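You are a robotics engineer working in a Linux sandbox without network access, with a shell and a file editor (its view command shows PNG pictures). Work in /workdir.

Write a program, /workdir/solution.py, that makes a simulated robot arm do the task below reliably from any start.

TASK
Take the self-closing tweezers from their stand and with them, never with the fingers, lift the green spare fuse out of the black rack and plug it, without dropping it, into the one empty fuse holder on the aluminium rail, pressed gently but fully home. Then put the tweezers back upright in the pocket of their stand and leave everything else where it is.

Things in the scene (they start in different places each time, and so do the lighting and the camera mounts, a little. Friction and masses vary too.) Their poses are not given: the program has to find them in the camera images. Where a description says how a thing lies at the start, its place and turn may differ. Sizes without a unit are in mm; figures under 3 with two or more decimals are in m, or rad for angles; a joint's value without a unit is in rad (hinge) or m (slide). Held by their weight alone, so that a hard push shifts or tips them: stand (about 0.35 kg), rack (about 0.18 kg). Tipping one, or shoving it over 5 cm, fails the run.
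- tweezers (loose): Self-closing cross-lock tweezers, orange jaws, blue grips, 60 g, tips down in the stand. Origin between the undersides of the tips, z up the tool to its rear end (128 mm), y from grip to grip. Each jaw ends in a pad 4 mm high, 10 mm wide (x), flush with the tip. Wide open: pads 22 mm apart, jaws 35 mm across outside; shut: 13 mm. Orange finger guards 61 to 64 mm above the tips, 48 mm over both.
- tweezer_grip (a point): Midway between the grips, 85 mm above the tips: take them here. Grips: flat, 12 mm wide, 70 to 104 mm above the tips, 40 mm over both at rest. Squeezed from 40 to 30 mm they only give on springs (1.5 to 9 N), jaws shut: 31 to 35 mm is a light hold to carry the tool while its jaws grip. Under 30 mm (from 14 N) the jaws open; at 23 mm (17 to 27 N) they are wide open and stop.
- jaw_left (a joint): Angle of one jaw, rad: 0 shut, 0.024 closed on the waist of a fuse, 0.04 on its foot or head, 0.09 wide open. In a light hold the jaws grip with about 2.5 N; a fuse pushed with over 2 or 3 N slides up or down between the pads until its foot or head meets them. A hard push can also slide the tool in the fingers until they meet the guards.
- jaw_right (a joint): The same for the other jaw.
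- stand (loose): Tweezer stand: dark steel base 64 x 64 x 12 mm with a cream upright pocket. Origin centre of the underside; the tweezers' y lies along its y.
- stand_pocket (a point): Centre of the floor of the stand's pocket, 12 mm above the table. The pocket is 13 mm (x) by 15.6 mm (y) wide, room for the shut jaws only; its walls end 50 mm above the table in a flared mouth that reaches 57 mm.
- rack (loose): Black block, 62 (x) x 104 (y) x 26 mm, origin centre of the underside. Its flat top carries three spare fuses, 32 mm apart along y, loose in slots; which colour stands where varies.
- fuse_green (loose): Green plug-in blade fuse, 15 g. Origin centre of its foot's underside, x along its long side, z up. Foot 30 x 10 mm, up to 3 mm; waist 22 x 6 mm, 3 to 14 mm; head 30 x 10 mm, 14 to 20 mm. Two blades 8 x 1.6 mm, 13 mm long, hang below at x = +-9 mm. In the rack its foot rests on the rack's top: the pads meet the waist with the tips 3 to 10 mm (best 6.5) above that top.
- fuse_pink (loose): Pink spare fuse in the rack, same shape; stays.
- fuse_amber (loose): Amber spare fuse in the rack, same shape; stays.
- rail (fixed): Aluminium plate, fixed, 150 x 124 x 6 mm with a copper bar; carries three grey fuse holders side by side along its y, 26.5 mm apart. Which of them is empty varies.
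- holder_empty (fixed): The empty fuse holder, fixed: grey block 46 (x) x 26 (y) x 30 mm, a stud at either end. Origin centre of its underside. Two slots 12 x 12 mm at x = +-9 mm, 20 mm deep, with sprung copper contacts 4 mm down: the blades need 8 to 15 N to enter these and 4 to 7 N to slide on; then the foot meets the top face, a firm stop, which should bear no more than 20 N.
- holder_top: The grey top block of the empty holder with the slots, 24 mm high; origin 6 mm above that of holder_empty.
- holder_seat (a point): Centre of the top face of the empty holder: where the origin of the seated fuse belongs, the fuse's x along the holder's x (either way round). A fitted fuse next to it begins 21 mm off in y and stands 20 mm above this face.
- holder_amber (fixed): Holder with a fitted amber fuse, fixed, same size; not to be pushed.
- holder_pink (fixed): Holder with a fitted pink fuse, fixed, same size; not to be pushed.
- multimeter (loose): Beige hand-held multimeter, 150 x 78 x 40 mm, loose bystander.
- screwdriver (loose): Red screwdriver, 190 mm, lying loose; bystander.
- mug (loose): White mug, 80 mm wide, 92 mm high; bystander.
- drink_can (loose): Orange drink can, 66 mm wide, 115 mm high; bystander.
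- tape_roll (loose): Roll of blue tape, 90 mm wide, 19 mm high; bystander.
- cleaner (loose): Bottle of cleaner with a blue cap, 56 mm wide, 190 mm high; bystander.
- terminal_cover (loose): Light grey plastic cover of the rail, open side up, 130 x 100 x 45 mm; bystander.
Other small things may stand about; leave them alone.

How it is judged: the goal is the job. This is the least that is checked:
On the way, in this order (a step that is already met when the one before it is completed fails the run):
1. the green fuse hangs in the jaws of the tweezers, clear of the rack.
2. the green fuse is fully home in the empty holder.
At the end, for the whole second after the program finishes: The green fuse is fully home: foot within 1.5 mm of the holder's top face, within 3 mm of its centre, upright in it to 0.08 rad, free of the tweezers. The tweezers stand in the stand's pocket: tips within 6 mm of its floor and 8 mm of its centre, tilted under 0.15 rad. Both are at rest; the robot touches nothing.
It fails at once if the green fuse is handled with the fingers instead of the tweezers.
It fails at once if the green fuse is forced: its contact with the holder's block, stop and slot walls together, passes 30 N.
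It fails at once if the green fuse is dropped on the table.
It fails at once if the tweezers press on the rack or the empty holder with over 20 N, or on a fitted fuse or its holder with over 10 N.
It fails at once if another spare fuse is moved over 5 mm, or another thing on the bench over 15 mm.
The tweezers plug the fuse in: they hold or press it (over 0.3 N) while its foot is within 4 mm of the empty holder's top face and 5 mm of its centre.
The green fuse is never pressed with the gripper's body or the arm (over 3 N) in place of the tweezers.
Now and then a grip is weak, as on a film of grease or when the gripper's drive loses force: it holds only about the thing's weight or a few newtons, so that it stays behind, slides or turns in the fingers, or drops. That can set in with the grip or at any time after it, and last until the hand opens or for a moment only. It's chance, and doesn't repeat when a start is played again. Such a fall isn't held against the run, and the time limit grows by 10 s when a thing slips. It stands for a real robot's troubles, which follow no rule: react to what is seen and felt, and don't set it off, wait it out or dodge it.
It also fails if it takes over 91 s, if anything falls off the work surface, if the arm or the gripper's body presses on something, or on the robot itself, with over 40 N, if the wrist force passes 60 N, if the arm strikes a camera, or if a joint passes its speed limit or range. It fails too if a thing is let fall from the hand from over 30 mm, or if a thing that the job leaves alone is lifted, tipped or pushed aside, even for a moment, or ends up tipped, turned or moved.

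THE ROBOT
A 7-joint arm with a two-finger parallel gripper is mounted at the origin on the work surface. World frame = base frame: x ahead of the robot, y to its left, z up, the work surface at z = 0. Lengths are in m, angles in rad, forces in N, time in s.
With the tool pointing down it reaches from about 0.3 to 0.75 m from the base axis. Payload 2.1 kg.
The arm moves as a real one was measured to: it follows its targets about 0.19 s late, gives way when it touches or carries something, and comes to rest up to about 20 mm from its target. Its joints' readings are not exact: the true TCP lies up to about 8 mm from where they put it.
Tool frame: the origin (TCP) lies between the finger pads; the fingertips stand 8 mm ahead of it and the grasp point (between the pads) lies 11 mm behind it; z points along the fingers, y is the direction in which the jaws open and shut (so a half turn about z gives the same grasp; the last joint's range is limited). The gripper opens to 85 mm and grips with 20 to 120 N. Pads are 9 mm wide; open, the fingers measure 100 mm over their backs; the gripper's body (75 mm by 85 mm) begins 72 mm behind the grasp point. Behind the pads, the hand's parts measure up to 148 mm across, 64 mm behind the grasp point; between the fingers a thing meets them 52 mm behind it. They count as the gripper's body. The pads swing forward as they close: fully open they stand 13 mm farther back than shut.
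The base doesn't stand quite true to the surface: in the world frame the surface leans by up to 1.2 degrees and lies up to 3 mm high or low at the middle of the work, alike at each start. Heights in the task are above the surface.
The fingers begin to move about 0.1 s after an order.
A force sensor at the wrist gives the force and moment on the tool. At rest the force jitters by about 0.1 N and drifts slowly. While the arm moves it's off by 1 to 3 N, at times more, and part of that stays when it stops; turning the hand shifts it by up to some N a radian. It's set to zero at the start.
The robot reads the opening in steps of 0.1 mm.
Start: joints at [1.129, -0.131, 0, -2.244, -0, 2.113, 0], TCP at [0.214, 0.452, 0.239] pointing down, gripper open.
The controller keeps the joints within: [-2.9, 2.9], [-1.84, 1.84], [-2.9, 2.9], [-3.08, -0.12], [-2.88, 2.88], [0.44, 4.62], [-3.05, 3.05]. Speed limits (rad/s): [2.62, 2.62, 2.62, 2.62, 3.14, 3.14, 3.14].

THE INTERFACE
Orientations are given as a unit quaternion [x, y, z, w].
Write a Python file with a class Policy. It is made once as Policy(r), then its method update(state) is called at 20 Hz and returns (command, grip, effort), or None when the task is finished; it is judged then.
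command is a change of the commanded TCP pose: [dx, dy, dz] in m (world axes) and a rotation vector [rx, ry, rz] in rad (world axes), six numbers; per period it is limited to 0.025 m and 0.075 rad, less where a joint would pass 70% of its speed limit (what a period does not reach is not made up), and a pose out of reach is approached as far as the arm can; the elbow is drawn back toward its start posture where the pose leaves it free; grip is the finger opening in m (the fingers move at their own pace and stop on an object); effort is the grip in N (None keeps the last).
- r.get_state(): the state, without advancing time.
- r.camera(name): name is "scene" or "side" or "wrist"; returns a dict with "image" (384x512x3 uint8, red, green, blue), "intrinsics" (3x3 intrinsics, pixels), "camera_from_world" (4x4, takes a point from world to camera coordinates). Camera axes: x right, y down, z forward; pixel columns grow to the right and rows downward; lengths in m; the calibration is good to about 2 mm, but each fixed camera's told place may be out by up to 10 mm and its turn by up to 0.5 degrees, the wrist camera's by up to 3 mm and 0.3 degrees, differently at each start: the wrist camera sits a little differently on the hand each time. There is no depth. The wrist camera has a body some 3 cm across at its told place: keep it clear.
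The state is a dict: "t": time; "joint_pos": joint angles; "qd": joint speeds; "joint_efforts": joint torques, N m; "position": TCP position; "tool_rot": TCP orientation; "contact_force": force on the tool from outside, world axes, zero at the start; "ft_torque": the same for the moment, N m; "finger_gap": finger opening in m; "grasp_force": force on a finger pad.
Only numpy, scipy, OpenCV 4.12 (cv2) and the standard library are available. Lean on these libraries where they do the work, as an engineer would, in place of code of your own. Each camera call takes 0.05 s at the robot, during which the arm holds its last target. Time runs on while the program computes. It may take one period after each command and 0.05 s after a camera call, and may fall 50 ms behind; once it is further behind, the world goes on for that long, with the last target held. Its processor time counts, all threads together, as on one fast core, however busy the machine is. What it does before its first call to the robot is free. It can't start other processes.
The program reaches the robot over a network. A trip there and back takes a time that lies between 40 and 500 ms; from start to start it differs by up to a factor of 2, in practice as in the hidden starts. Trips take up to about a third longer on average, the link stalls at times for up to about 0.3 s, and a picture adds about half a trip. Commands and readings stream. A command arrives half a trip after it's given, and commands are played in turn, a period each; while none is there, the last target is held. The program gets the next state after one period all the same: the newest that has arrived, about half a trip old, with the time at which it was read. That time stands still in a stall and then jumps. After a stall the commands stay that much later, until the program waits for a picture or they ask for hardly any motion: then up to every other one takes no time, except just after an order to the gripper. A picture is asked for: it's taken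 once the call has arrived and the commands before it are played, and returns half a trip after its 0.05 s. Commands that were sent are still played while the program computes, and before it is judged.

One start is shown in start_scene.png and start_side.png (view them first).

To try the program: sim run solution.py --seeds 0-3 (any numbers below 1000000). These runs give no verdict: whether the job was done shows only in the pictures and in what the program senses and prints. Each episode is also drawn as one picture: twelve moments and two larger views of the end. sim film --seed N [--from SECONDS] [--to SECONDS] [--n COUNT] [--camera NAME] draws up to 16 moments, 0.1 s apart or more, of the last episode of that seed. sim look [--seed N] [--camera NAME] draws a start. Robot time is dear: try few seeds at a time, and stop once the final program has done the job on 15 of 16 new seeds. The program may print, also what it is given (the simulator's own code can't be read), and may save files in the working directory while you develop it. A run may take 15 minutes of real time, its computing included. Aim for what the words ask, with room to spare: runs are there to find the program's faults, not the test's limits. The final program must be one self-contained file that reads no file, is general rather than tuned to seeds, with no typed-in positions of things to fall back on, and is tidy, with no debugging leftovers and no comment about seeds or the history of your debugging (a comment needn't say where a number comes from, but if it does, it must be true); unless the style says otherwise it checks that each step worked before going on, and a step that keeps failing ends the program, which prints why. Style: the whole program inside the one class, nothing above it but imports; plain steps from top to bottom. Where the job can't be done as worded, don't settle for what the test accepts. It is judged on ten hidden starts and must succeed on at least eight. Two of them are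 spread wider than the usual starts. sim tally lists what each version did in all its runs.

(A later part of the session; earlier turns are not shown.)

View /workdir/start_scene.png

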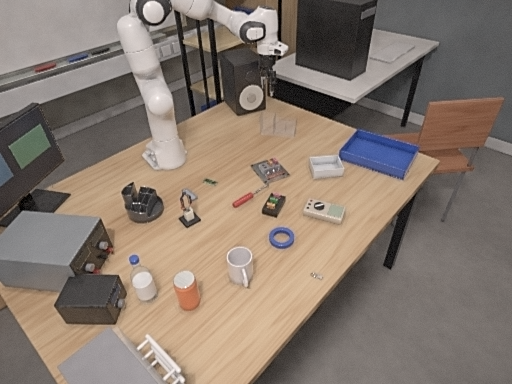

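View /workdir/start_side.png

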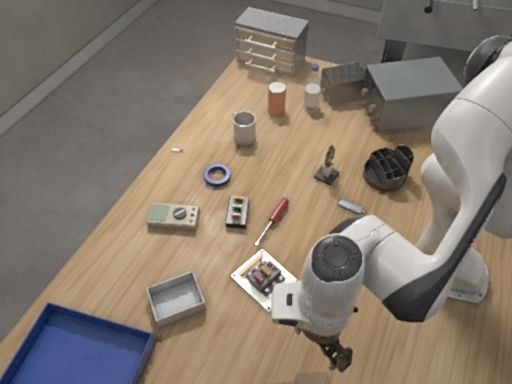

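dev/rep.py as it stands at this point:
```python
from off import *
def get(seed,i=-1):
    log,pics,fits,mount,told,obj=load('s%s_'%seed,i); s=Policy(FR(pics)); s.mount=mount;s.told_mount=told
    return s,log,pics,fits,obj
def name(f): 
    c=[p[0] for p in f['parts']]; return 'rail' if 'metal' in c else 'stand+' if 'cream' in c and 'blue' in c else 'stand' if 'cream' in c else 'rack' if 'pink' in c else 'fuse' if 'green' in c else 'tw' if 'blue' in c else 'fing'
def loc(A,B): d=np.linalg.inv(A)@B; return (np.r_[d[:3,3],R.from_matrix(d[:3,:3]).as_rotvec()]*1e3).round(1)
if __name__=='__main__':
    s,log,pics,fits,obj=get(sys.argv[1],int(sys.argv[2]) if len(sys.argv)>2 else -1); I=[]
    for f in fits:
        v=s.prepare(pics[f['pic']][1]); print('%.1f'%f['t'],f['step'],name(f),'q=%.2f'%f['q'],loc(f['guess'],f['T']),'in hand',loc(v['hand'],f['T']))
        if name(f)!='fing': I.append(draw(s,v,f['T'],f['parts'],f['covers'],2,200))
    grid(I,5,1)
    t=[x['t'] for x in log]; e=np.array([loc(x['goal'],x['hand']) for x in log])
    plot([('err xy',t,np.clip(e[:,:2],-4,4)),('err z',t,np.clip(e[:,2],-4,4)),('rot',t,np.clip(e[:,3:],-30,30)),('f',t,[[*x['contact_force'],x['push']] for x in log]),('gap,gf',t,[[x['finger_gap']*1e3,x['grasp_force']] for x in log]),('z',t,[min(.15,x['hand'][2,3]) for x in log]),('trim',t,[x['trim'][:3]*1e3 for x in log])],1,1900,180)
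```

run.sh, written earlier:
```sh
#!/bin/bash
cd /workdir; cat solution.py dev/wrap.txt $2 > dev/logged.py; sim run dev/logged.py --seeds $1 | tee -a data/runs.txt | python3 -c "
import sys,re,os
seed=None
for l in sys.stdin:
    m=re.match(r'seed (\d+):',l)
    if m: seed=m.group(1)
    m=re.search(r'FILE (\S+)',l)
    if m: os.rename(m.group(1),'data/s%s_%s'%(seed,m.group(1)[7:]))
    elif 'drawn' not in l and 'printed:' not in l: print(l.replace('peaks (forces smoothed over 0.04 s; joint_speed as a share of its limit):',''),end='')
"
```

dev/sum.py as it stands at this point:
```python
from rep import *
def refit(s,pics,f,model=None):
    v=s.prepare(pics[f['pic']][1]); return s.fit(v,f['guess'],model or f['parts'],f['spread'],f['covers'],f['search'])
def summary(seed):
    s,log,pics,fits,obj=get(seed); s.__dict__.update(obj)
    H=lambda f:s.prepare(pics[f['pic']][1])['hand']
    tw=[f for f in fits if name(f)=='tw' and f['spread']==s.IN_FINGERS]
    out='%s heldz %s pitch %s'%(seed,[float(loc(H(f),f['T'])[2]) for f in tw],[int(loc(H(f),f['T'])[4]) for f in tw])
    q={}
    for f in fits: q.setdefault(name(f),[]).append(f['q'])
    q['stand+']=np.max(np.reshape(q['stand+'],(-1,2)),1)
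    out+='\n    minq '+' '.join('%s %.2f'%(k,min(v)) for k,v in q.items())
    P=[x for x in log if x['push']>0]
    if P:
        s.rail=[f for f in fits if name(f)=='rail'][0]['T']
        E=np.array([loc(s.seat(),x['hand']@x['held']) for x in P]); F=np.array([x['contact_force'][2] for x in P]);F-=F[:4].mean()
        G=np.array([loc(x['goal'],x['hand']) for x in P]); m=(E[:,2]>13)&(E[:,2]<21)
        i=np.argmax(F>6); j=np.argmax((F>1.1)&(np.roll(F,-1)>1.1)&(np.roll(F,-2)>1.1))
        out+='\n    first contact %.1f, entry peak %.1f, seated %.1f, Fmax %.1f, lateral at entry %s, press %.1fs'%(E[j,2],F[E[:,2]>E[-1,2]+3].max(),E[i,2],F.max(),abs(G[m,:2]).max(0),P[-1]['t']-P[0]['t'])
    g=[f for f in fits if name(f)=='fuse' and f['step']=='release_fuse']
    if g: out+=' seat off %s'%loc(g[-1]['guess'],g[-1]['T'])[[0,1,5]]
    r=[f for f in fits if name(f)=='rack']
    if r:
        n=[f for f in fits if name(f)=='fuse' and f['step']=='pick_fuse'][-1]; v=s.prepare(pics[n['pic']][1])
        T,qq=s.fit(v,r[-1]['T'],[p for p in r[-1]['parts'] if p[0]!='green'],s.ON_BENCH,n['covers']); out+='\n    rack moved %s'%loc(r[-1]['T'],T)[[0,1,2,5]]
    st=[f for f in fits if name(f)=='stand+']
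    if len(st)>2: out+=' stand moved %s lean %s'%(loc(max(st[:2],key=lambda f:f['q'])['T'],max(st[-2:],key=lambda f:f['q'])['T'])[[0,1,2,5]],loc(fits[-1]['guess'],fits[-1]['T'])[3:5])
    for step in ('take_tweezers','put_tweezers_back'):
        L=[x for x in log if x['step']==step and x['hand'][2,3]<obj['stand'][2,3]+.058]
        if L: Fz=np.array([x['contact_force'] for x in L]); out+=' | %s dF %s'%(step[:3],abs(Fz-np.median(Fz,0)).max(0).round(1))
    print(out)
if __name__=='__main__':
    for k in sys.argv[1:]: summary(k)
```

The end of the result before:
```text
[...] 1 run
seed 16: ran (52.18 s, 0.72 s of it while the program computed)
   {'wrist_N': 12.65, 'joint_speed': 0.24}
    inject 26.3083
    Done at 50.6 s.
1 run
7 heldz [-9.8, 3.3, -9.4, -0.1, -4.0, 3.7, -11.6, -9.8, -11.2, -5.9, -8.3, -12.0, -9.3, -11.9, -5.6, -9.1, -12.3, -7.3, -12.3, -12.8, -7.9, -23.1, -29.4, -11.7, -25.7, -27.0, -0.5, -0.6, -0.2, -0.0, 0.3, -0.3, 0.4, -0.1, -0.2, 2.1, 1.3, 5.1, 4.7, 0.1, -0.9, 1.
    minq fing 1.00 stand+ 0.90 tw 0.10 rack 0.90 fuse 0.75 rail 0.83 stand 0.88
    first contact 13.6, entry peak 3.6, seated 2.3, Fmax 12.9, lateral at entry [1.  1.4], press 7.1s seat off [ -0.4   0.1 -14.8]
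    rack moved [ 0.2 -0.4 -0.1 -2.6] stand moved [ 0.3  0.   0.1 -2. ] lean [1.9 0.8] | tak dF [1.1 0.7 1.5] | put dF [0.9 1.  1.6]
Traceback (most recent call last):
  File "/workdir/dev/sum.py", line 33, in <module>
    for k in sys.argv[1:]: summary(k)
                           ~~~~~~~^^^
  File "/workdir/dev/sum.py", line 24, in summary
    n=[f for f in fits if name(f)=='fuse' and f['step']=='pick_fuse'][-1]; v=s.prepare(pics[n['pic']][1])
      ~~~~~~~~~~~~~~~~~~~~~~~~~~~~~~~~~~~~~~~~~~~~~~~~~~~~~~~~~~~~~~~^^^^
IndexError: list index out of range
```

```bash
cd /workdir; sed -i 's/s.step=step.__name__; yield from Base.repeat(s,step)/old=s.step; s.step=step.__name__; yield from Base.repeat(s,step); s.step=old/' dev/wrap.txt
python3 - <<'E'
s=open('dev/sum.py').read()
s=s.replace("    H=lambda","    best={}\n    for f in fits:\n        k=(f['pic'],name(f),len(f['parts']),str(f['spread'])) if name(f)!='stand+' else id(f)\n        if k not in best or f['q']>best[k]['q']: best[k]=f\n    fits=list(best.values())\n    H=lambda")
s=s.replace("and f['step']=='pick_fuse'][-1]","and f['spread']==s.IN_JAWS][0]")
open('dev/sum.py','w').write(s)
E
mk(){ (cat dev/inj.txt; echo "    GAP=$2; TICKS=$3"; echo "    def trigger(s): return $4") > dev/inj_$1.txt; }
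mk d .0405 2 "s.step=='plug_fuse' and s.hand()[2,3]>.125"
dev/run.sh 16 dev/inj_d.txt;  python3 dev/sum.py 14 15 16 | cut -c1-260
```

```text
seed 16: ran (29.08 s, 0.68 s of it while the program computed)
   {'wrist_N': 1.74, 'joint_speed': 0.24}
    inject 25.9083
    Stopped at 27.2 s: the tweezers are no longer in the hand
1 run
14 heldz [-0.1, 0.9, 1.0, 0.3, 0.3, -0.4, -0.4, 0.1, 0.4, 0.3, 0.1, 0.1, 0.5, -0.7, -0.7, -0.7] pitch [-2, -7, -11, -3, -3, -4, -4, -9, -7, -5, -3, -5, 5, -5, -2, -2]
    minq fing 0.99 stand+ 0.88 tw 0.72 stand 0.83 rack 0.93 fuse 0.82 rail 0.79
    first contact 12.4, entry peak 3.8, seated 3.6, Fmax 13.7, lateral at entry [0.2 0.2], press 4.5s seat off [0.2 0.2 0.5]
    rack moved [ 0.3 -0.5 -0.3  1.1] stand moved [ 0.1  0.  -0.1 -8.8] lean [-6.6  7.3] | tak dF [1.1 1.2 2.7] | put dF [1.  1.4 3.3]
15 heldz [-1.4, -1.4, -1.5, -0.0, 0.2, -0.9, -0.9, 3.4, -1.1, -0.7, -1.5] pitch [-4, -2, 0, -4, -5, 2, 1, -1, 1, 2, 8]
    minq fing 0.99 stand+ 0.79 tw 0.69 rack 0.93 fuse 0.81 rail 0.84 stand 0.83
    first contact 14.2, entry peak 4.0, seated 3.3, Fmax 13.1, lateral at entry [0.5 0.8], press 5.7s seat off [0.3 0.  5.2]
    rack moved [-0.2 -0.3  0.5 -1.9] stand moved [-0.1  0.1  1.  -2.8] lean [-5.7  0.4] | tak dF [1.5 0.8 2.3] | put dF [0.8 0.7 1.5]
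16 heldz [1.5, 1.0, 0.8, 1.1, 1.1, 9.0] pitch [-5, -4, -1, 0, -6, 350]
    minq fing 0.83 stand+ 0.96 tw 0.37 rack 0.88 fuse 0.83
    rack moved [-0.   0.2 -0.1 -0.1] | tak dF [1.1 0.9 1.9]
```

```bash
cd /workdir; python3 -c "
import sys;sys.path.insert(0,'dev')
from rep import *
s,log,pics,fits,obj=get(16)
for x in log[-32:]: print(round(x['t'],2),round(x['finger_gap']*1e3,1),round(x['grasp_force'],1),x['hand'][:3,3])
grid([pics[-1][1]['image'],pics[0][1]['image']],2,1.5)
"
```

View /workdir/pics/m.png

```text
25.66 31.3 6.7 [ 0.635  -0.0487  0.1212]
25.71 31.3 6.7 [ 0.6294 -0.0414  0.122 ]
25.76 31.3 6.7 [ 0.6234 -0.0335  0.1229]
25.8 31.3 6.7 [ 0.6181 -0.0265  0.1236]
25.86 31.3 6.7 [ 0.6103 -0.0163  0.1246]
25.91 31.3 6.7 [ 0.6031 -0.007   0.1255]
25.95 31.3 6.7 [0.5968 0.001  0.1261]
26.01 31.3 6.7 [0.5877 0.0125 0.127 ]
26.06 31.3 6.7 [0.5796 0.0225 0.1278]
26.11 31.3 6.7 [0.5714 0.0325 0.1285]
26.16 37.3 2.5 [0.5631 0.0423 0.1292]
26.2 40.3 0.0 [0.5561 0.0504 0.1299]
26.25 40.5 0.0 [0.5479 0.0599 0.1309]
26.31 34.5 0.0 [0.5384 0.0709 0.1322]
26.35 31.5 0.0 [0.5317 0.0787 0.1331]
26.4 31.3 0.0 [0.5234 0.0885 0.1341]
26.45 31.3 0.0 [0.515  0.0983 0.135 ]
26.51 31.3 0.0 [0.5053 0.1093 0.136 ]
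26.56 31.3 0.0 [0.497  0.1185 0.1368]
26.61 31.3 0.0 [0.4889 0.1275 0.1374]
26.66 31.3 0.0 [0.4809 0.1361 0.1381]
26.71 31.3 0.0 [0.4732 0.1445 0.1387]
26.74 31.3 0.0 [0.4683 0.1499 0.139 ]
26.81 31.3 0.0 [0.4588 0.1603 0.1398]
26.86 31.3 0.0 [0.4521 0.1676 0.1403]
26.91 31.3 0.0 [0.4458 0.1745 0.1407]
26.96 31.3 0.0 [0.4399 0.181  0.1412]
27.01 31.3 0.0 [0.4343 0.187  0.1416]
27.06 31.3 0.0 [0.4293 0.1925 0.142 ]
27.1 31.3 0.0 [0.4254 0.1965 0.1422]
27.15 31.3 0.0 [0.4213 0.2006 0.1426]
27.19 31.3 0.0 [0.4183 0.2036 0.1428]
```

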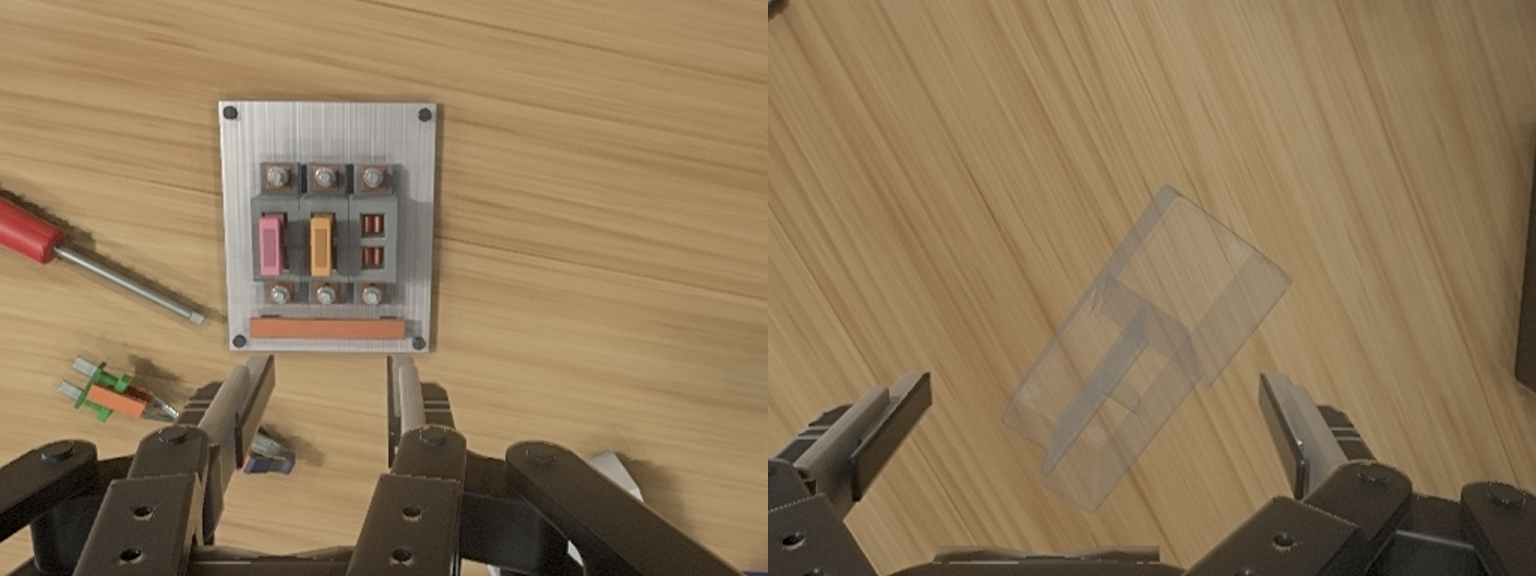

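```bash
cd /workdir && cat solution.py; sim tally; cat dev/run.sh dev/inj.txt dev/inj_d.txt
```

```text
import itertools

import cv2
import numpy as np
from scipy.optimize import least_squares
from scipy.spatial.transform import Rotation


class Policy:
    """Takes the tweezers, plugs the green fuse into the empty holder and puts the tweezers back.

    Poses are 4x4 matrices. The hand's frame is that of perfectly held tweezers: origin at their tips,
    z up the tool. Things are found by fitting outlines of simple solids to the wrist camera's pictures.
    Each step is a generator that yields one command per period.
    """

    PERIOD = 0.05
    TIPS = 0.074                # from the TCP to the tips of the held tweezers
    TRAVEL_HEIGHT = 0.14        # of the tips, clear of mug and can
    OPEN, CLEAR = 0.085, 0.060  # finger openings: full, and well clear of the guards
    HOLD, SQUEEZE = 0.0313, 0.0234      # finger openings that carry the tool with its jaws shut, and open
    EFFORT = 45

    # The arm: modified Denavit-Hartenberg rows (a, d, quarter turns of twist), and how it gives and sticks.
    LINKS = ((0, .333, 0), (0, 0, -1), (0, .316, 1), (.0825, 0, 1), (-.0825, .384, -1), (0, 0, 1), (.088, 0, 1))
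    FLANGE = 0.107
    JOINT_STIFFNESS = np.array([40, 30, 50, 25, 35, 25, 10.])
    FLANGE_STIFFNESS = np.array([400, 400, 400, 15, 15, 15.])
    JOINT_FRICTION = np.array([.89, 1.2, .73, .93, .77, .66, .51])
    JOINT_SAG = np.array([-.2, -1, .1, .52, -.07, -.26, -.05])

    # Weights of red, green and blue that set each kind of part off from its surroundings.
    CONTRAST = {"dark": (-.7, -.3, 0), "cream": (.1, .4, .5), "metal": (-1, 0, 1), "green": (-.8, 1, -.2),
                "pink": (.8, -1, .2), "amber": (.6, .4, -1), "orange": (1, -1, 0), "blue": (-.8, -.2, 1)}

    # Logarithms of red / green and blue / green, less those of the bench.
    TINTS = {"wood": (0, 0), "metal": (-.17, .22), "green": (-.65, -.2), "pink": (.27, .36), "amber": (.14, -.2),
             "orange": (.3, -.04), "blue": (-.28, .5), "red": (.8, .3)}

    # How far a pose may be from its guess: x, y, z in m, then turns about them in rad.
    ON_BENCH = (.006, .006, .006, .012, .012, .06)
    STANDING = (.001, .001, .0005, .04, .04, .02)
    IN_FINGERS = (.005, .002, .005, .015, .06, .01)
    IN_SLOTS = (.001, .001, .0002, .005, .005, .03)
    IN_JAWS = (.0007, .0005, .0005, .005, .01, .01)

    def __init__(self, r):
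        cv2.setNumThreads(1)
        self.r = r
        self.state = r.get_state()
        self.tool_from_hand = self.pose([0, 0, self.TIPS], [np.pi, 0, 0])
        self.sent = self.hand() @ np.linalg.inv(self.tool_from_hand)
        self.path = [self.hand()] * 12          # the latest goals of the hand
        self.trim, self.sliding = np.zeros(6), np.zeros(7)
        self.gap = self.OPEN
        self.held = None                        # the tweezers in the hand's frame
        self.gripped = None                     # the green fuse in the tweezers' frame
        self.aims = itertools.cycle((0, .0018, -.0018))     # along the holder, for each try at its slots
        self.steps = self.job()

    def update(self, state):
        self.state = state
        try:
            return next(self.steps, None)
        except RuntimeError as reason:
            print(f"Stopped at {state['t']:.1f} s: {reason}")
            return None

    # ------------------------------------------------------------------ the job

    def job(self):
        self.calibrate_camera()
        yield from self.survey()
        yield from self.repeat(self.take_tweezers)
        yield from self.repeat(self.pick_fuse)
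        yield from self.repeat(self.plug_fuse)
        yield from self.repeat(self.release_fuse)
        yield from self.repeat(self.put_tweezers_back)
        print(f"Done at {self.state['t']:.1f} s.")

    def repeat(self, step):
        """Runs a step, which returns what went wrong or None, until it works."""
        for _ in range(3):
            trouble = yield from step()
            if trouble is None:
                return
            print(f"{step.__name__} at {self.state['t']:.1f} s: {trouble}")
        raise RuntimeError(f"{step.__name__} keeps failing: {trouble}")

    def calibrate_camera(self):
        """Finds how the camera really sits on the hand from where it sees the open fingertips."""
        picture = self.r.camera("wrist")
        self.told_mount = self.mount = picture["camera_from_world"] @ self.hand()
        view = self.prepare(picture)
        fingertips = self.pose([0, 0, .0803])
        seen, quality = self.fit(view, view["hand"] @ fingertips, self.fingertip_model(), [.002] * 3 + [.001] * 3, search=14)
        if quality > .6:
            self.mount = picture["camera_from_world"] @ seen @ np.linalg.inv(fingertips)
        else:
            print("The fingertips are not seen clearly: going on with the camera's told place.")

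    def survey(self):
        """Sweeps the camera over the arm's reach until stand, rack and rail have been seen."""
        tweezers = self.tweezers_model(jaws=False)
        tweezers[-1:-1] = self.mirrored(self.solid("blue", (6, (11, 20), (110, 110))))      # the grips from above
        kinds = {       # the colour to start from, the least quality, and the possible layouts
            "stand": ("blue", .62, {None: self.stand_model() + self.placed(tweezers, z=12)}),
            "rack": ("green", .7, {order: self.rack_model(order) for order in itertools.permutations(("green", "pink", "amber"))}),
            "rail": ("pink", .6, {order: self.rail_model(order) for order in itertools.permutations((None, "pink", "amber"))})}
        best = dict.fromkeys(kinds, (0, None, None))
        sweep = [(.5, .26), (.5, .05), (.5, -.16), (.56, -.32), (.62, -.08), (.62, .14), (.55, .38), (.38, .3), (.38, 0), (.38, -.3)]
        for x, y in sweep:
            yield from self.move(self.pose([x, y, .32]), speed=.4, haste=1.6)
            yield from self.pause(.15)
            view = self.look()
            for name, (colour, _, layouts) in kinds.items():
                best[name] = max(best[name], self.spot(view, colour, layouts), key=lambda found: found[0])
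            missing = [name for name in kinds if best[name][0] < kinds[name][1]]
            if not missing:
                break
        else:
            raise RuntimeError("could not find the " + " and the ".join(missing))
        self.stand = self.facing(best["stand"][1])
        _, self.rack, self.spares = best["rack"]
        _, self.rail, self.fitted = best["rail"]

    def take_tweezers(self):
        self.gap = self.CLEAR
        yield from self.cross(self.stand)
        yield from self.move(self.above(self.stand, .075))
        yield from self.settle(.003)
        tweezers = self.find_tweezers_in_stand(self.look())
        if tweezers is None:
            return "the tweezers are not to be seen in their stand"
        yield from self.move(self.above(tweezers, .063))
        yield from self.grasp(tweezers)
        yield from self.lift_off()
        yield from self.rise(.06, speed=.1)

    def pick_fuse(self):
        slot = self.pose([0, .032 * (self.spares.index("green") - 1), .026])
        view = yield from self.carry(self.above(self.facing(self.rack @ slot), .036))
        if self.has_slipped():
            yield from self.renew_grip()
            return "the tweezers have slipped in the fingers"
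        self.rack, quality = self.fit(view, self.rack, self.rack_model(self.spares), self.ON_BENCH, self.covers(view), search=20)
        fuse, green = self.fit(view, self.facing(self.rack @ slot), self.fuse_model("green"), self.IN_SLOTS, self.covers(view), search=3)
        if quality < .5 or green < .4:
            return "the green fuse is not to be seen in the rack"

        yield from self.move(self.hand_for(self.above(fuse, .03)), speed=.03)
        if not (yield from self.grip(self.SQUEEZE)):
            yield from self.renew_grip()
            return "the jaws do not open"
        if (yield from self.descend(self.hand_for(self.above(fuse, .0063)), limit=4)):
            yield from self.rise(.04)
            yield from self.grip(self.HOLD)
            return "the jaws met something on the way down"
        yield from self.settle(.001)
        yield from self.grip(self.HOLD)
        self.gripped = self.pose((np.linalg.inv(self.hand() @ self.held) @ fuse)[:3, 3] * [1, 0, 1])
        yield from self.lift_off()
        yield from self.rise(.04, speed=.07)
        yield from self.pause(.2)
        view = self.look()
        self.check_hold(view)
        if not self.measure_gripped(view):
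            self.gripped = None
            return "the fuse stayed behind"

    def plug_fuse(self):
        view = yield from self.carry(self.above(self.seat(), .024) @ np.linalg.inv(self.gripped))
        if not self.measure_gripped(view):
            return "the fuse is not to be seen in the jaws"
        self.rail, quality = self.fit(view, self.rail, self.rail_model(self.fitted), self.ON_BENCH, self.covers(view), search=20)
        if quality < .5:
            return "the rail is not to be seen"
        aim = self.seat() @ self.pose([next(self.aims), 0, .019])
        yield from self.move(self.hand_for(aim @ np.linalg.inv(self.gripped)), speed=.02)
        yield from self.settle(.0008)
        trouble = yield from self.press_home()
        self.gripped[2, 3] = -.003      # the push has slid the fuse's foot up to the pads
        if trouble:
            yield from self.rise(.025, speed=.04)
        return trouble

    def press_home(self):
        """Leans on the fuse with a rising force until its foot rests on the holder, then takes the force off."""
        def height():       # of the tips over the seat: 3 mm when home, 12 at the contacts, 16 beside the slots
            return (np.linalg.inv(self.seat()) @ self.hand() @ self.held)[2, 3]

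        unloaded = yield from self.force_at_rest()
        line, lead = self.path[-1], .003
        push, firm, trouble = 0.0, 0, "the fuse does not go home"
        for _ in range(round(12 / self.PERIOD)):
            force = self.state["contact_force"][2] - unloaded
            still = abs(self.jacobians()[0][2] @ self.state["qd"]) < .002
            firm = firm + 1 if still and force > 11 and height() < .0055 else 0
            if firm == 5:
                self.check_hold(self.look())        # the tool may have slid up in the fingers
                if height() < .0055:
                    trouble = None
                    break
            if force > 7 and height() > .0135:
                trouble = "the blades miss the slots"
                break
            most = 11.5 if height() < .0055 else 17
            push += np.clip(.5 * (np.clip(force + .5, .1, most) - push), -.5, .4)
            depth = (np.linalg.inv(line) @ self.hand())[2, 3]
            yield self.drive(self.above(line, depth - lead), push)
        rest = self.above(self.path[-1], lead)
        for share in np.linspace(1, 0, 12):
            yield self.drive(rest, push * share)
        yield from self.pause(.2)
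        return trouble

    def release_fuse(self):
        if not (yield from self.grip(self.SQUEEZE)):
            yield from self.regrasp(self.hand() @ self.held)        # they stand on the seated fuse meanwhile
            return "the jaws do not open"
        self.gripped = None
        yield from self.rise(.04, speed=.05)
        yield from self.pause(.2)
        yield from self.grip(self.HOLD)
        view = self.look()
        self.check_hold(view)
        self.rail, _ = self.fit(view, self.rail, self.rail_model(self.fitted), self.ON_BENCH, self.covers(view))
        fuse, quality = self.fit(view, self.seat(), self.fuse_model("green"), self.IN_SLOTS, self.covers(view), search=5)
        if quality < .4 or np.linalg.norm(fuse[:3, 3] - self.seat()[:3, 3]) > .003:
            raise RuntimeError("the released fuse is not in its seat")

    def put_tweezers_back(self):
        view = yield from self.carry(self.above(self.stand, .07))
        self.stand, quality = self.fit(view, self.stand, self.stand_model(), self.ON_BENCH, self.covers(view), search=16)
        if quality < .5:
            return "the stand is not to be seen"
        yield from self.move(self.hand_for(self.above(self.stand, .061)), speed=.03)
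        yield from self.settle(.0012)
        if (yield from self.descend(self.hand_for(self.above(self.stand, .012)), limit=4)):
            self.check_hold(self.look(), jaws=False)
            if (np.linalg.inv(self.stand) @ self.hand() @ self.held)[2, 3] > .02:
                return "the tips do not reach the pocket's floor"
        yield from self.grip(self.CLEAR)
        self.held = None
        yield from self.move(self.above(self.stand, .085), speed=.1)
        yield from self.pause(.3)
        if self.find_tweezers_in_stand(self.look()) is None:
            raise RuntimeError("the tweezers are not standing in the pocket")

    # ------------------------------------------------------------------ holding the tweezers

    def grasp(self, tweezers):
        """Takes the standing tweezers by their grips, with the open fingers above or around them."""
        if (yield from self.descend(tweezers, limit=8)):
            raise RuntimeError("the fingers met something on the way down to the grips")
        yield from self.settle(.001)
        yield from self.grip(self.HOLD)
        self.held = np.linalg.inv(self.hand()) @ tweezers

    def regrasp(self, standing):
        """Lets go of the tweezers where they stand, looks at them and takes them anew."""
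        yield from self.grip(self.CLEAR)
        self.held = None
        view = self.look()
        tweezers, quality = self.fit(view, standing, self.tweezers_model(jaws=False), self.STANDING, self.covers(view), search=25)
        if quality < .5:
            raise RuntimeError("the tweezers are not standing where they were let go")
        yield from self.grasp(tweezers)

    def lift_off(self):
        """Tries the grip with a small lift, from which the tweezers can still be set down and taken anew."""
        for _ in range(3):
            start, standing = self.path[-1], self.hand() @ self.held
            yield from self.rise(.01)
            yield from self.pause(.35)
            view = self.look()
            before = self.held[2, 3]
            if self.measure_held(view, jaws=False) and self.held[2, 3] > before - .004 and not self.has_slipped():
                return
            print(f"The grip is weak at {self.state['t']:.1f} s: taking the tweezers anew.")
            yield from self.descend(start, limit=4)
            yield from self.regrasp(standing)
        raise RuntimeError("the tweezers keep slipping in the fingers")

    def renew_grip(self):
        """Stands the empty tweezers in their pocket and takes them anew."""
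        self.gap = self.HOLD
        yield from self.repeat(self.put_tweezers_back)
        yield from self.repeat(self.take_tweezers)

    def carry(self, goal):
        """Brings the tweezers to a pose from above, checking the hold before going down. Returns the view there."""
< truncated lines 293-491 >
...       pose, quality = self.fit(view, guess, layouts[key], self.ON_BENCH, self.covers(view), search=6)
                found.append((np.sqrt(score * quality), pose, key))
        return max(found, key=lambda f: f[0])

    def outline(self, view, pose, parts, covers):
        """Points on the visible outlines of a model's parts, with their normals in the picture and their colours."""
        drawn = [(colour, corners, self.project(view, pose, corners)) for colour, corners in parts]
        drawn += [(None, corners, self.project(view, at, corners)) for at, model in covers for _, corners in model]
        labels = np.full(view["image"].shape[:2], -1, np.int16)
        points, normals, owners = [np.zeros((0, 3))], [], []
        for index, (colour, corners, pixels) in enumerate(drawn):
            ring = cv2.convexHull(pixels.astype(np.float32), returnPoints=False)[:, 0]
            cv2.fillConvexPoly(labels, np.round(pixels[ring] * 16).astype(np.int32), index, shift=4)
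            for a, b in zip(ring, np.roll(ring, -1)) if colour else ():
                along = pixels[b] - pixels[a]
                length = np.hypot(*along)
                if length > 4:
                    share = np.linspace(1.5, length - 1.5, int(min(length / 2, 24)) + 1) / length
                    points.append(corners[a] + np.outer(share, corners[b] - corners[a]))
                    normals += [[along[1] / length, -along[0] / length]] * len(share)
                    owners += [index] * len(share)
        points, normals, owners = np.concatenate(points), np.reshape(normals, (-1, 2)), np.array(owners, int)
        pixels, size = self.project(view, pose, points), np.array(labels.shape[::-1])
        inner, outer = (labels[tuple(np.clip(np.round(pixels + k * normals), 0, size - 1).astype(int).T[::-1])] for k in (-1.5, 2.5))
        colours = np.array([str(part[0]) for part in drawn] + [""])
        seen = (colours[inner] == colours[owners]) & (colours[outer] != colours[owners]) & (outer < owners)
        seen &= np.all((pixels > 5) & (pixels < size - 6), axis=1)
        return points[seen], normals[seen], colours[owners[seen]]

    def falls(self, view, pixels, normals, colours, reach):
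        """How sharply each point's colour falls off along its normal, every half pixel within reach.

        Colour is blurred in the pictures and brightness is not, so a step in brightness adds weight.
        """
        offsets = np.arange(-reach - .5, reach + .6, .5)
        probes = (pixels[:, None] + offsets[:, None] * normals[:, None]).astype(np.float32)
        profile = cv2.remap(view["image"], probes, None, cv2.INTER_LINEAR, borderMode=cv2.BORDER_REPLICATE)
        step = profile[:, :-2] - profile[:, 2:]
        fall = np.einsum("nkc,nc->nk", step, np.array([self.CONTRAST[c.split()[0]] for c in colours]))
        return fall * (1 + np.abs(step @ [.3, .59, .11]) / 10)

    def edges(self, view, pixels, normals, colours, reach):
        """The distance from each point to the best edge along its normal, and whether there is one."""
        fall = self.falls(view, pixels, normals, colours, reach + .5)
        offsets, rows = np.arange(-reach, reach + .1, .5), np.arange(len(pixels))
        peak = (fall[:, 1:-1] >= fall[:, :-2]) & (fall[:, 1:-1] > fall[:, 2:])
        best = np.argmax(fall[:, 1:-1] * peak / (1 + (offsets / reach) ** 2), axis=1)
        before, top, after = (fall[rows, best + k] for k in range(3))
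        distance = offsets[best] + .25 * (before - after) / np.minimum(before - 2 * top + after, -1e-6)
        return distance, peak[rows, best] & (top > 2)

    def fit(self, view, guess, parts, spread, covers=(), search=10):
        """Fits a model's outline to the picture, within search pixels of the guess.

        Returns the pose and the share of the outline that lies on an edge of the right colour.
        """
        def moved(x):
            return guess @ self.pose(x[:3] * spread[:3], x[3:] * spread[3:])

        def misses(x):
            return (np.sum((self.project(view, moved(x), points) - pixels) * normals, axis=1) - distance)[found]

        def costs(x):
            miss = misses(x)
            return np.r_[miss / (1 + (miss / (.3 * reach)) ** 2) ** power, x]

        change = np.zeros(6)
        for reach, power in ((4, .25), (3, .5), (2, .5)):
            points, normals, colours = self.outline(view, moved(change), parts, covers)
            if len(points) < 12:
                return guess, 0.0
            pixels = self.project(view, moved(change), points)
            if not change.any():
                shifts = np.mgrid[-search:search + 1, -search:search + 1].reshape(2, -1).T
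                shifts = shifts[np.hypot(*shifts.T) <= search]
                votes = np.sqrt(np.clip(self.falls(view, pixels, normals, colours, search), 0, 20))
                votes = np.take_along_axis(votes, np.round(2 * (normals @ shifts.T + search)).astype(int), 1)
                pixels = pixels + shifts[votes.sum(axis=0).argmax()]
            distance, found = self.edges(view, pixels, normals, colours, reach)
            change = least_squares(costs, change, method="lm", xtol=1e-3, ftol=1e-4, max_nfev=70).x
        return moved(change), np.sum(np.abs(misses(change)) < 1) / len(points)

    # ------------------------------------------------------------------ moving

    def cross(self, goal):
        """Crosses the bench at a safe height to a place above a goal, unless the hand is above it already."""
        here = self.path[-1]
        if np.linalg.norm(goal[:2, 3] - here[:2, 3]) > .02:
            if here[2, 3] < self.TRAVEL_HEIGHT - .02:
                yield from self.rise(self.TRAVEL_HEIGHT - .02 - here[2, 3], speed=.2)
            yield from self.move(self.shifted(goal, [0, 0, self.TRAVEL_HEIGHT - goal[2, 3], 0, 0, 0]))

    def rise(self, height, speed=.08):
        yield from self.move(self.shifted(self.path[-1], [0, 0, height, 0, 0, 0]), speed)

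    def descend(self, goal, limit):
        """Goes down slowly; stops and returns True if the hand is pushed back with more than limit."""
        unloaded = yield from self.force_at_rest()
        pushed = 0
        for command in itertools.chain(self.move(goal, speed=.045), self.pause(.3)):
            yield command
            pushed = pushed + 1 if self.state["contact_force"][2] - unloaded > limit else 0
            if pushed == 2:
                self.path[-1] = self.hand()
                return True
        return False

    def force_at_rest(self):
        forces = []
        for command in self.pause(.2):
            yield command
            forces.append(self.state["contact_force"][2])
        return np.mean(forces)

    def grip(self, gap):
        """Moves the fingers gently to an opening. Returns whether they got there."""
        while self.gap != gap:
            pace = .005 if self.gap > .046 else .0015
            self.gap = float(np.clip(gap, self.gap - pace, self.gap + pace))
            yield self.drive(self.path[-1])
        for command in self.pause(.9):
            yield command
            if abs(self.state["finger_gap"] - gap) < .0006:
                return True
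        return False

    def settle(self, tolerance):
        """Waits, for a while at most, until the tips rest near their goal."""
        near = 0
        for command in self.pause(2.5):
            yield command
            error = self.between(self.hand(), self.path[-1])[:3] * [1, 1, .7]
            near = near + 1 if np.linalg.norm(error) < tolerance else 0
            if near == 5:
                return
        if np.linalg.norm(error) > .008:
            raise RuntimeError("the arm does not reach its goal")

    def pause(self, seconds):
        for _ in range(round(seconds / self.PERIOD)):
            yield self.drive(self.path[-1])

    def move(self, goal, speed=.3, haste=1.0):
        start = self.path[-1]
        change = self.between(start, goal)
        way, turn = np.linalg.norm(change[:3]), np.linalg.norm(change[3:])
        seconds = max(1.5 * way / speed, 3.8 * np.sqrt(way) / haste, 1.5 * turn, .2)
        for u in np.linspace(0, 1, int(seconds / self.PERIOD) + 1)[1:]:
            yield self.drive(self.shifted(start, change * u * u * (3 - 2 * u)))

    def drive(self, goal, push=0.0):
        """One period's command to bring the hand to a goal, pushing down there with a force.

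        The arm is a spring with dry friction in its joints, so the target is set ahead of the goal by the
        stretch that overcomes friction, sag and the push. A slow trim removes what is left.
        """
        self.path = self.path[1:] + [goal]
        hand = self.hand()
        due = min(self.path[:-5], key=lambda past: np.linalg.norm(past[:3, 3] - hand[:3, 3]))
        error, ahead = self.between(hand, due), self.between(due, goal)
        tips, flange = self.jacobians()
        inverse, speeds = np.linalg.pinv(tips), np.asarray(self.state["qd"])
        wanted = inverse @ (ahead + error * np.repeat([1, .55], 3)) + .9 * (speeds - inverse @ tips @ speeds)
        self.sliding += .8 * (np.clip(wanted / .002, -1, 1) - self.sliding)
        calm = 1 / (1 + (np.linalg.norm(ahead[:3]) / .015) ** 2)
        stuck = 1 / (1 + (np.linalg.norm(tips[:3] @ speeds) / .001) ** 2 + (np.linalg.norm(ahead[:3]) / .0005) ** 2)
        limit = np.repeat([.004, .02], 3)
        error[2] *= push == 0
        self.trim += self.PERIOD * np.repeat([.5 * calm + .9 * stuck, .3 * calm], 3) * np.clip(error, -limit, limit)
        self.trim = np.clip(self.trim, -4 * limit, 4 * limit)

        weight = 0 if self.held is None else .65
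        torque = self.JOINT_FRICTION * self.sliding + self.JOINT_SAG + (weight - push) * tips[2]
        stiffness = flange.T * self.FLANGE_STIFFNESS @ flange + np.diag(self.JOINT_STIFFNESS)
        target = self.shifted(goal, self.trim + tips @ np.linalg.solve(stiffness, torque))
        command = self.between(self.sent, target @ np.linalg.inv(self.tool_from_hand))
        command /= max(1, np.linalg.norm(command[:3]) / .024, np.linalg.norm(command[3:]) / .07)
        self.sent = self.shifted(self.sent, command)
        return command, self.gap, self.EFFORT

    def jacobians(self):
        """The arm's Jacobians at the tips and at the flange."""
        frame, frames = np.eye(4), []
        for (a, d, twist), angle in zip(self.LINKS, self.state["joint_pos"]):
            c, s, flat = np.cos(angle), np.sin(angle), 1 - abs(twist)
            frame = frame @ [[c, -s, 0, a], [s * flat, c * flat, -twist, -d * twist], [s * twist, c * twist, flat, d * flat], [0, 0, 0, 1]]
            frames.append(frame)
        axes, origins = np.array(frames)[:, :3, 2], np.array(frames)[:, :3, 3]
        return [np.c_[np.cross(axes, point - origins), axes].T for point in (self.hand()[:3, 3], origins[-1] + self.FLANGE * axes[-1])]

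    # ------------------------------------------------------------------ poses

    def hand(self):
        return self.pose(self.state["position"], Rotation.from_quat(self.state["tool_rot"]).as_rotvec()) @ self.tool_from_hand

    @staticmethod
    def pose(place=(0, 0, 0), turn=(0, 0, 0)):
        pose = np.eye(4)
        pose[:3, :3], pose[:3, 3] = cv2.Rodrigues(np.array(turn, float))[0], place
        return pose

    def above(self, pose, height):
        return pose @ self.pose([0, 0, height])

    def facing(self, pose):
        """The pose or its half turn about z, whichever has its x pointing away from the robot."""
        return pose if pose[:2, 0] @ pose[:2, 3] > 0 else pose @ self.pose(turn=[0, 0, np.pi])

    @staticmethod
    def between(start, end):
        """The shift and the rotation vector, in world axes, from one pose to another."""
        return np.r_[end[:3, 3] - start[:3, 3], Rotation.from_matrix(end[:3, :3] @ start[:3, :3].T).as_rotvec()]

    def shifted(self, pose, change):
        moved = self.pose(pose[:3, 3] + change[:3], change[3:])
        moved[:3, :3] = moved[:3, :3] @ pose[:3, :3]
        return moved
versions 1-1: 1 runs
version 2, dev/probe2.py: 1 runs, on seeds 0; peak wrist force 1 N, highest fall 0 mm, largest shift of a thing to be left alone 0 mm
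version 3, dev/probe3.py: 8 runs, on seeds 1-8; peak wrist force 4 N, highest fall 0 mm, largest shift of a thing to be left alone 0 mm
version 4, dev/probe4.py: 1 runs, on seeds 0; peak wrist force 4 N, highest fall 0 mm, largest shift of a thing to be left alone 0 mm
version 5, dev/logged.py: 1 runs, on seeds 0; peak wrist force 12 N, highest fall 1 mm, largest shift of a thing to be left alone 0 mm
version 6, dev/logged.py: 2 runs, on seeds 0-1; peak wrist force 13 N, highest fall 1 mm, largest shift of a thing to be left alone 0 mm
version 7, dev/logged.py: 4 runs, on seeds 2-5; peak wrist force 13 N, highest fall 1 mm, largest shift of a thing to be left alone 0 mm
version 8, dev/logged.py: 8 runs, on seeds 6-13; peak wrist force 13 N, highest fall 1 mm, largest shift of a thing to be left alone 0 mm
version 9, dev/logged.py: 1 runs, on seeds 7; peak wrist force 12 N, highest fall 1 mm, largest shift of a thing to be left alone 0 mm
version 10, dev/logged.py: 1 runs, on seeds 14; peak wrist force 13 N, highest fall 1 mm, largest shift of a thing to be left alone 0 mm
version 11, dev/logged.py: 1 runs, on seeds 15; peak wrist force 12 N, highest fall 1 mm, largest shift of a thing to be left alone 0 mm
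version 12, dev/logged.py: 1 runs, on seeds 16; peak wrist force 13 N, highest fall 1 mm, largest shift of a thing to be left alone 0 mm
version 13, dev/logged.py: 1 runs, on seeds 16; peak wrist force 2 N, highest fall 96 mm, largest shift of a thing to be left alone 0 mm
The program as it stands hasn't run.
#!/bin/bash
cd /workdir; cat solution.py dev/wrap.txt $2 > dev/logged.py; sim run dev/logged.py --seeds $1 | tee -a data/runs.txt | python3 -c "
import sys,re,os
seed=None
for l in sys.stdin:
    m=re.match(r'seed (\d+):',l)
    if m: seed=m.group(1)
    m=re.search(r'FILE (\S+)',l)
    if m: os.rename(m.group(1),'data/s%s_%s'%(seed,m.group(1)[7:]))
    elif 'drawn' not in l and 'printed:' not in l: print(l.replace('peaks (forces smoothed over 0.04 s; joint_speed as a share of its limit):',''),end='')
"
    weak=None; used=False; n=0
    def drive(s,goal,push=0.):
        s.push=push; c,g,e=Base.drive(s,goal,push)
        if not s.used and s.trigger(): s.used=True; s.weak=True; print('inject',s.state['t'])
        if s.weak:
            s.n+=1
            if g>.05 or s.n>s.TICKS: s.weak=False
            g=max(g,s.GAP)
        return c,g,e
    weak=None; used=False; n=0
    def drive(s,goal,push=0.):
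        s.push=push; c,g,e=Base.drive(s,goal,push)
        if not s.used and s.trigger(): s.used=True; s.weak=True; print('inject',s.state['t'])
        if s.weak:
            s.n+=1
            if g>.05 or s.n>s.TICKS: s.weak=False
            g=max(g,s.GAP)
        return c,g,e
    GAP=.0405; TICKS=2
    def trigger(s): return s.step=='plug_fuse' and s.hand()[2,3]>.125
```

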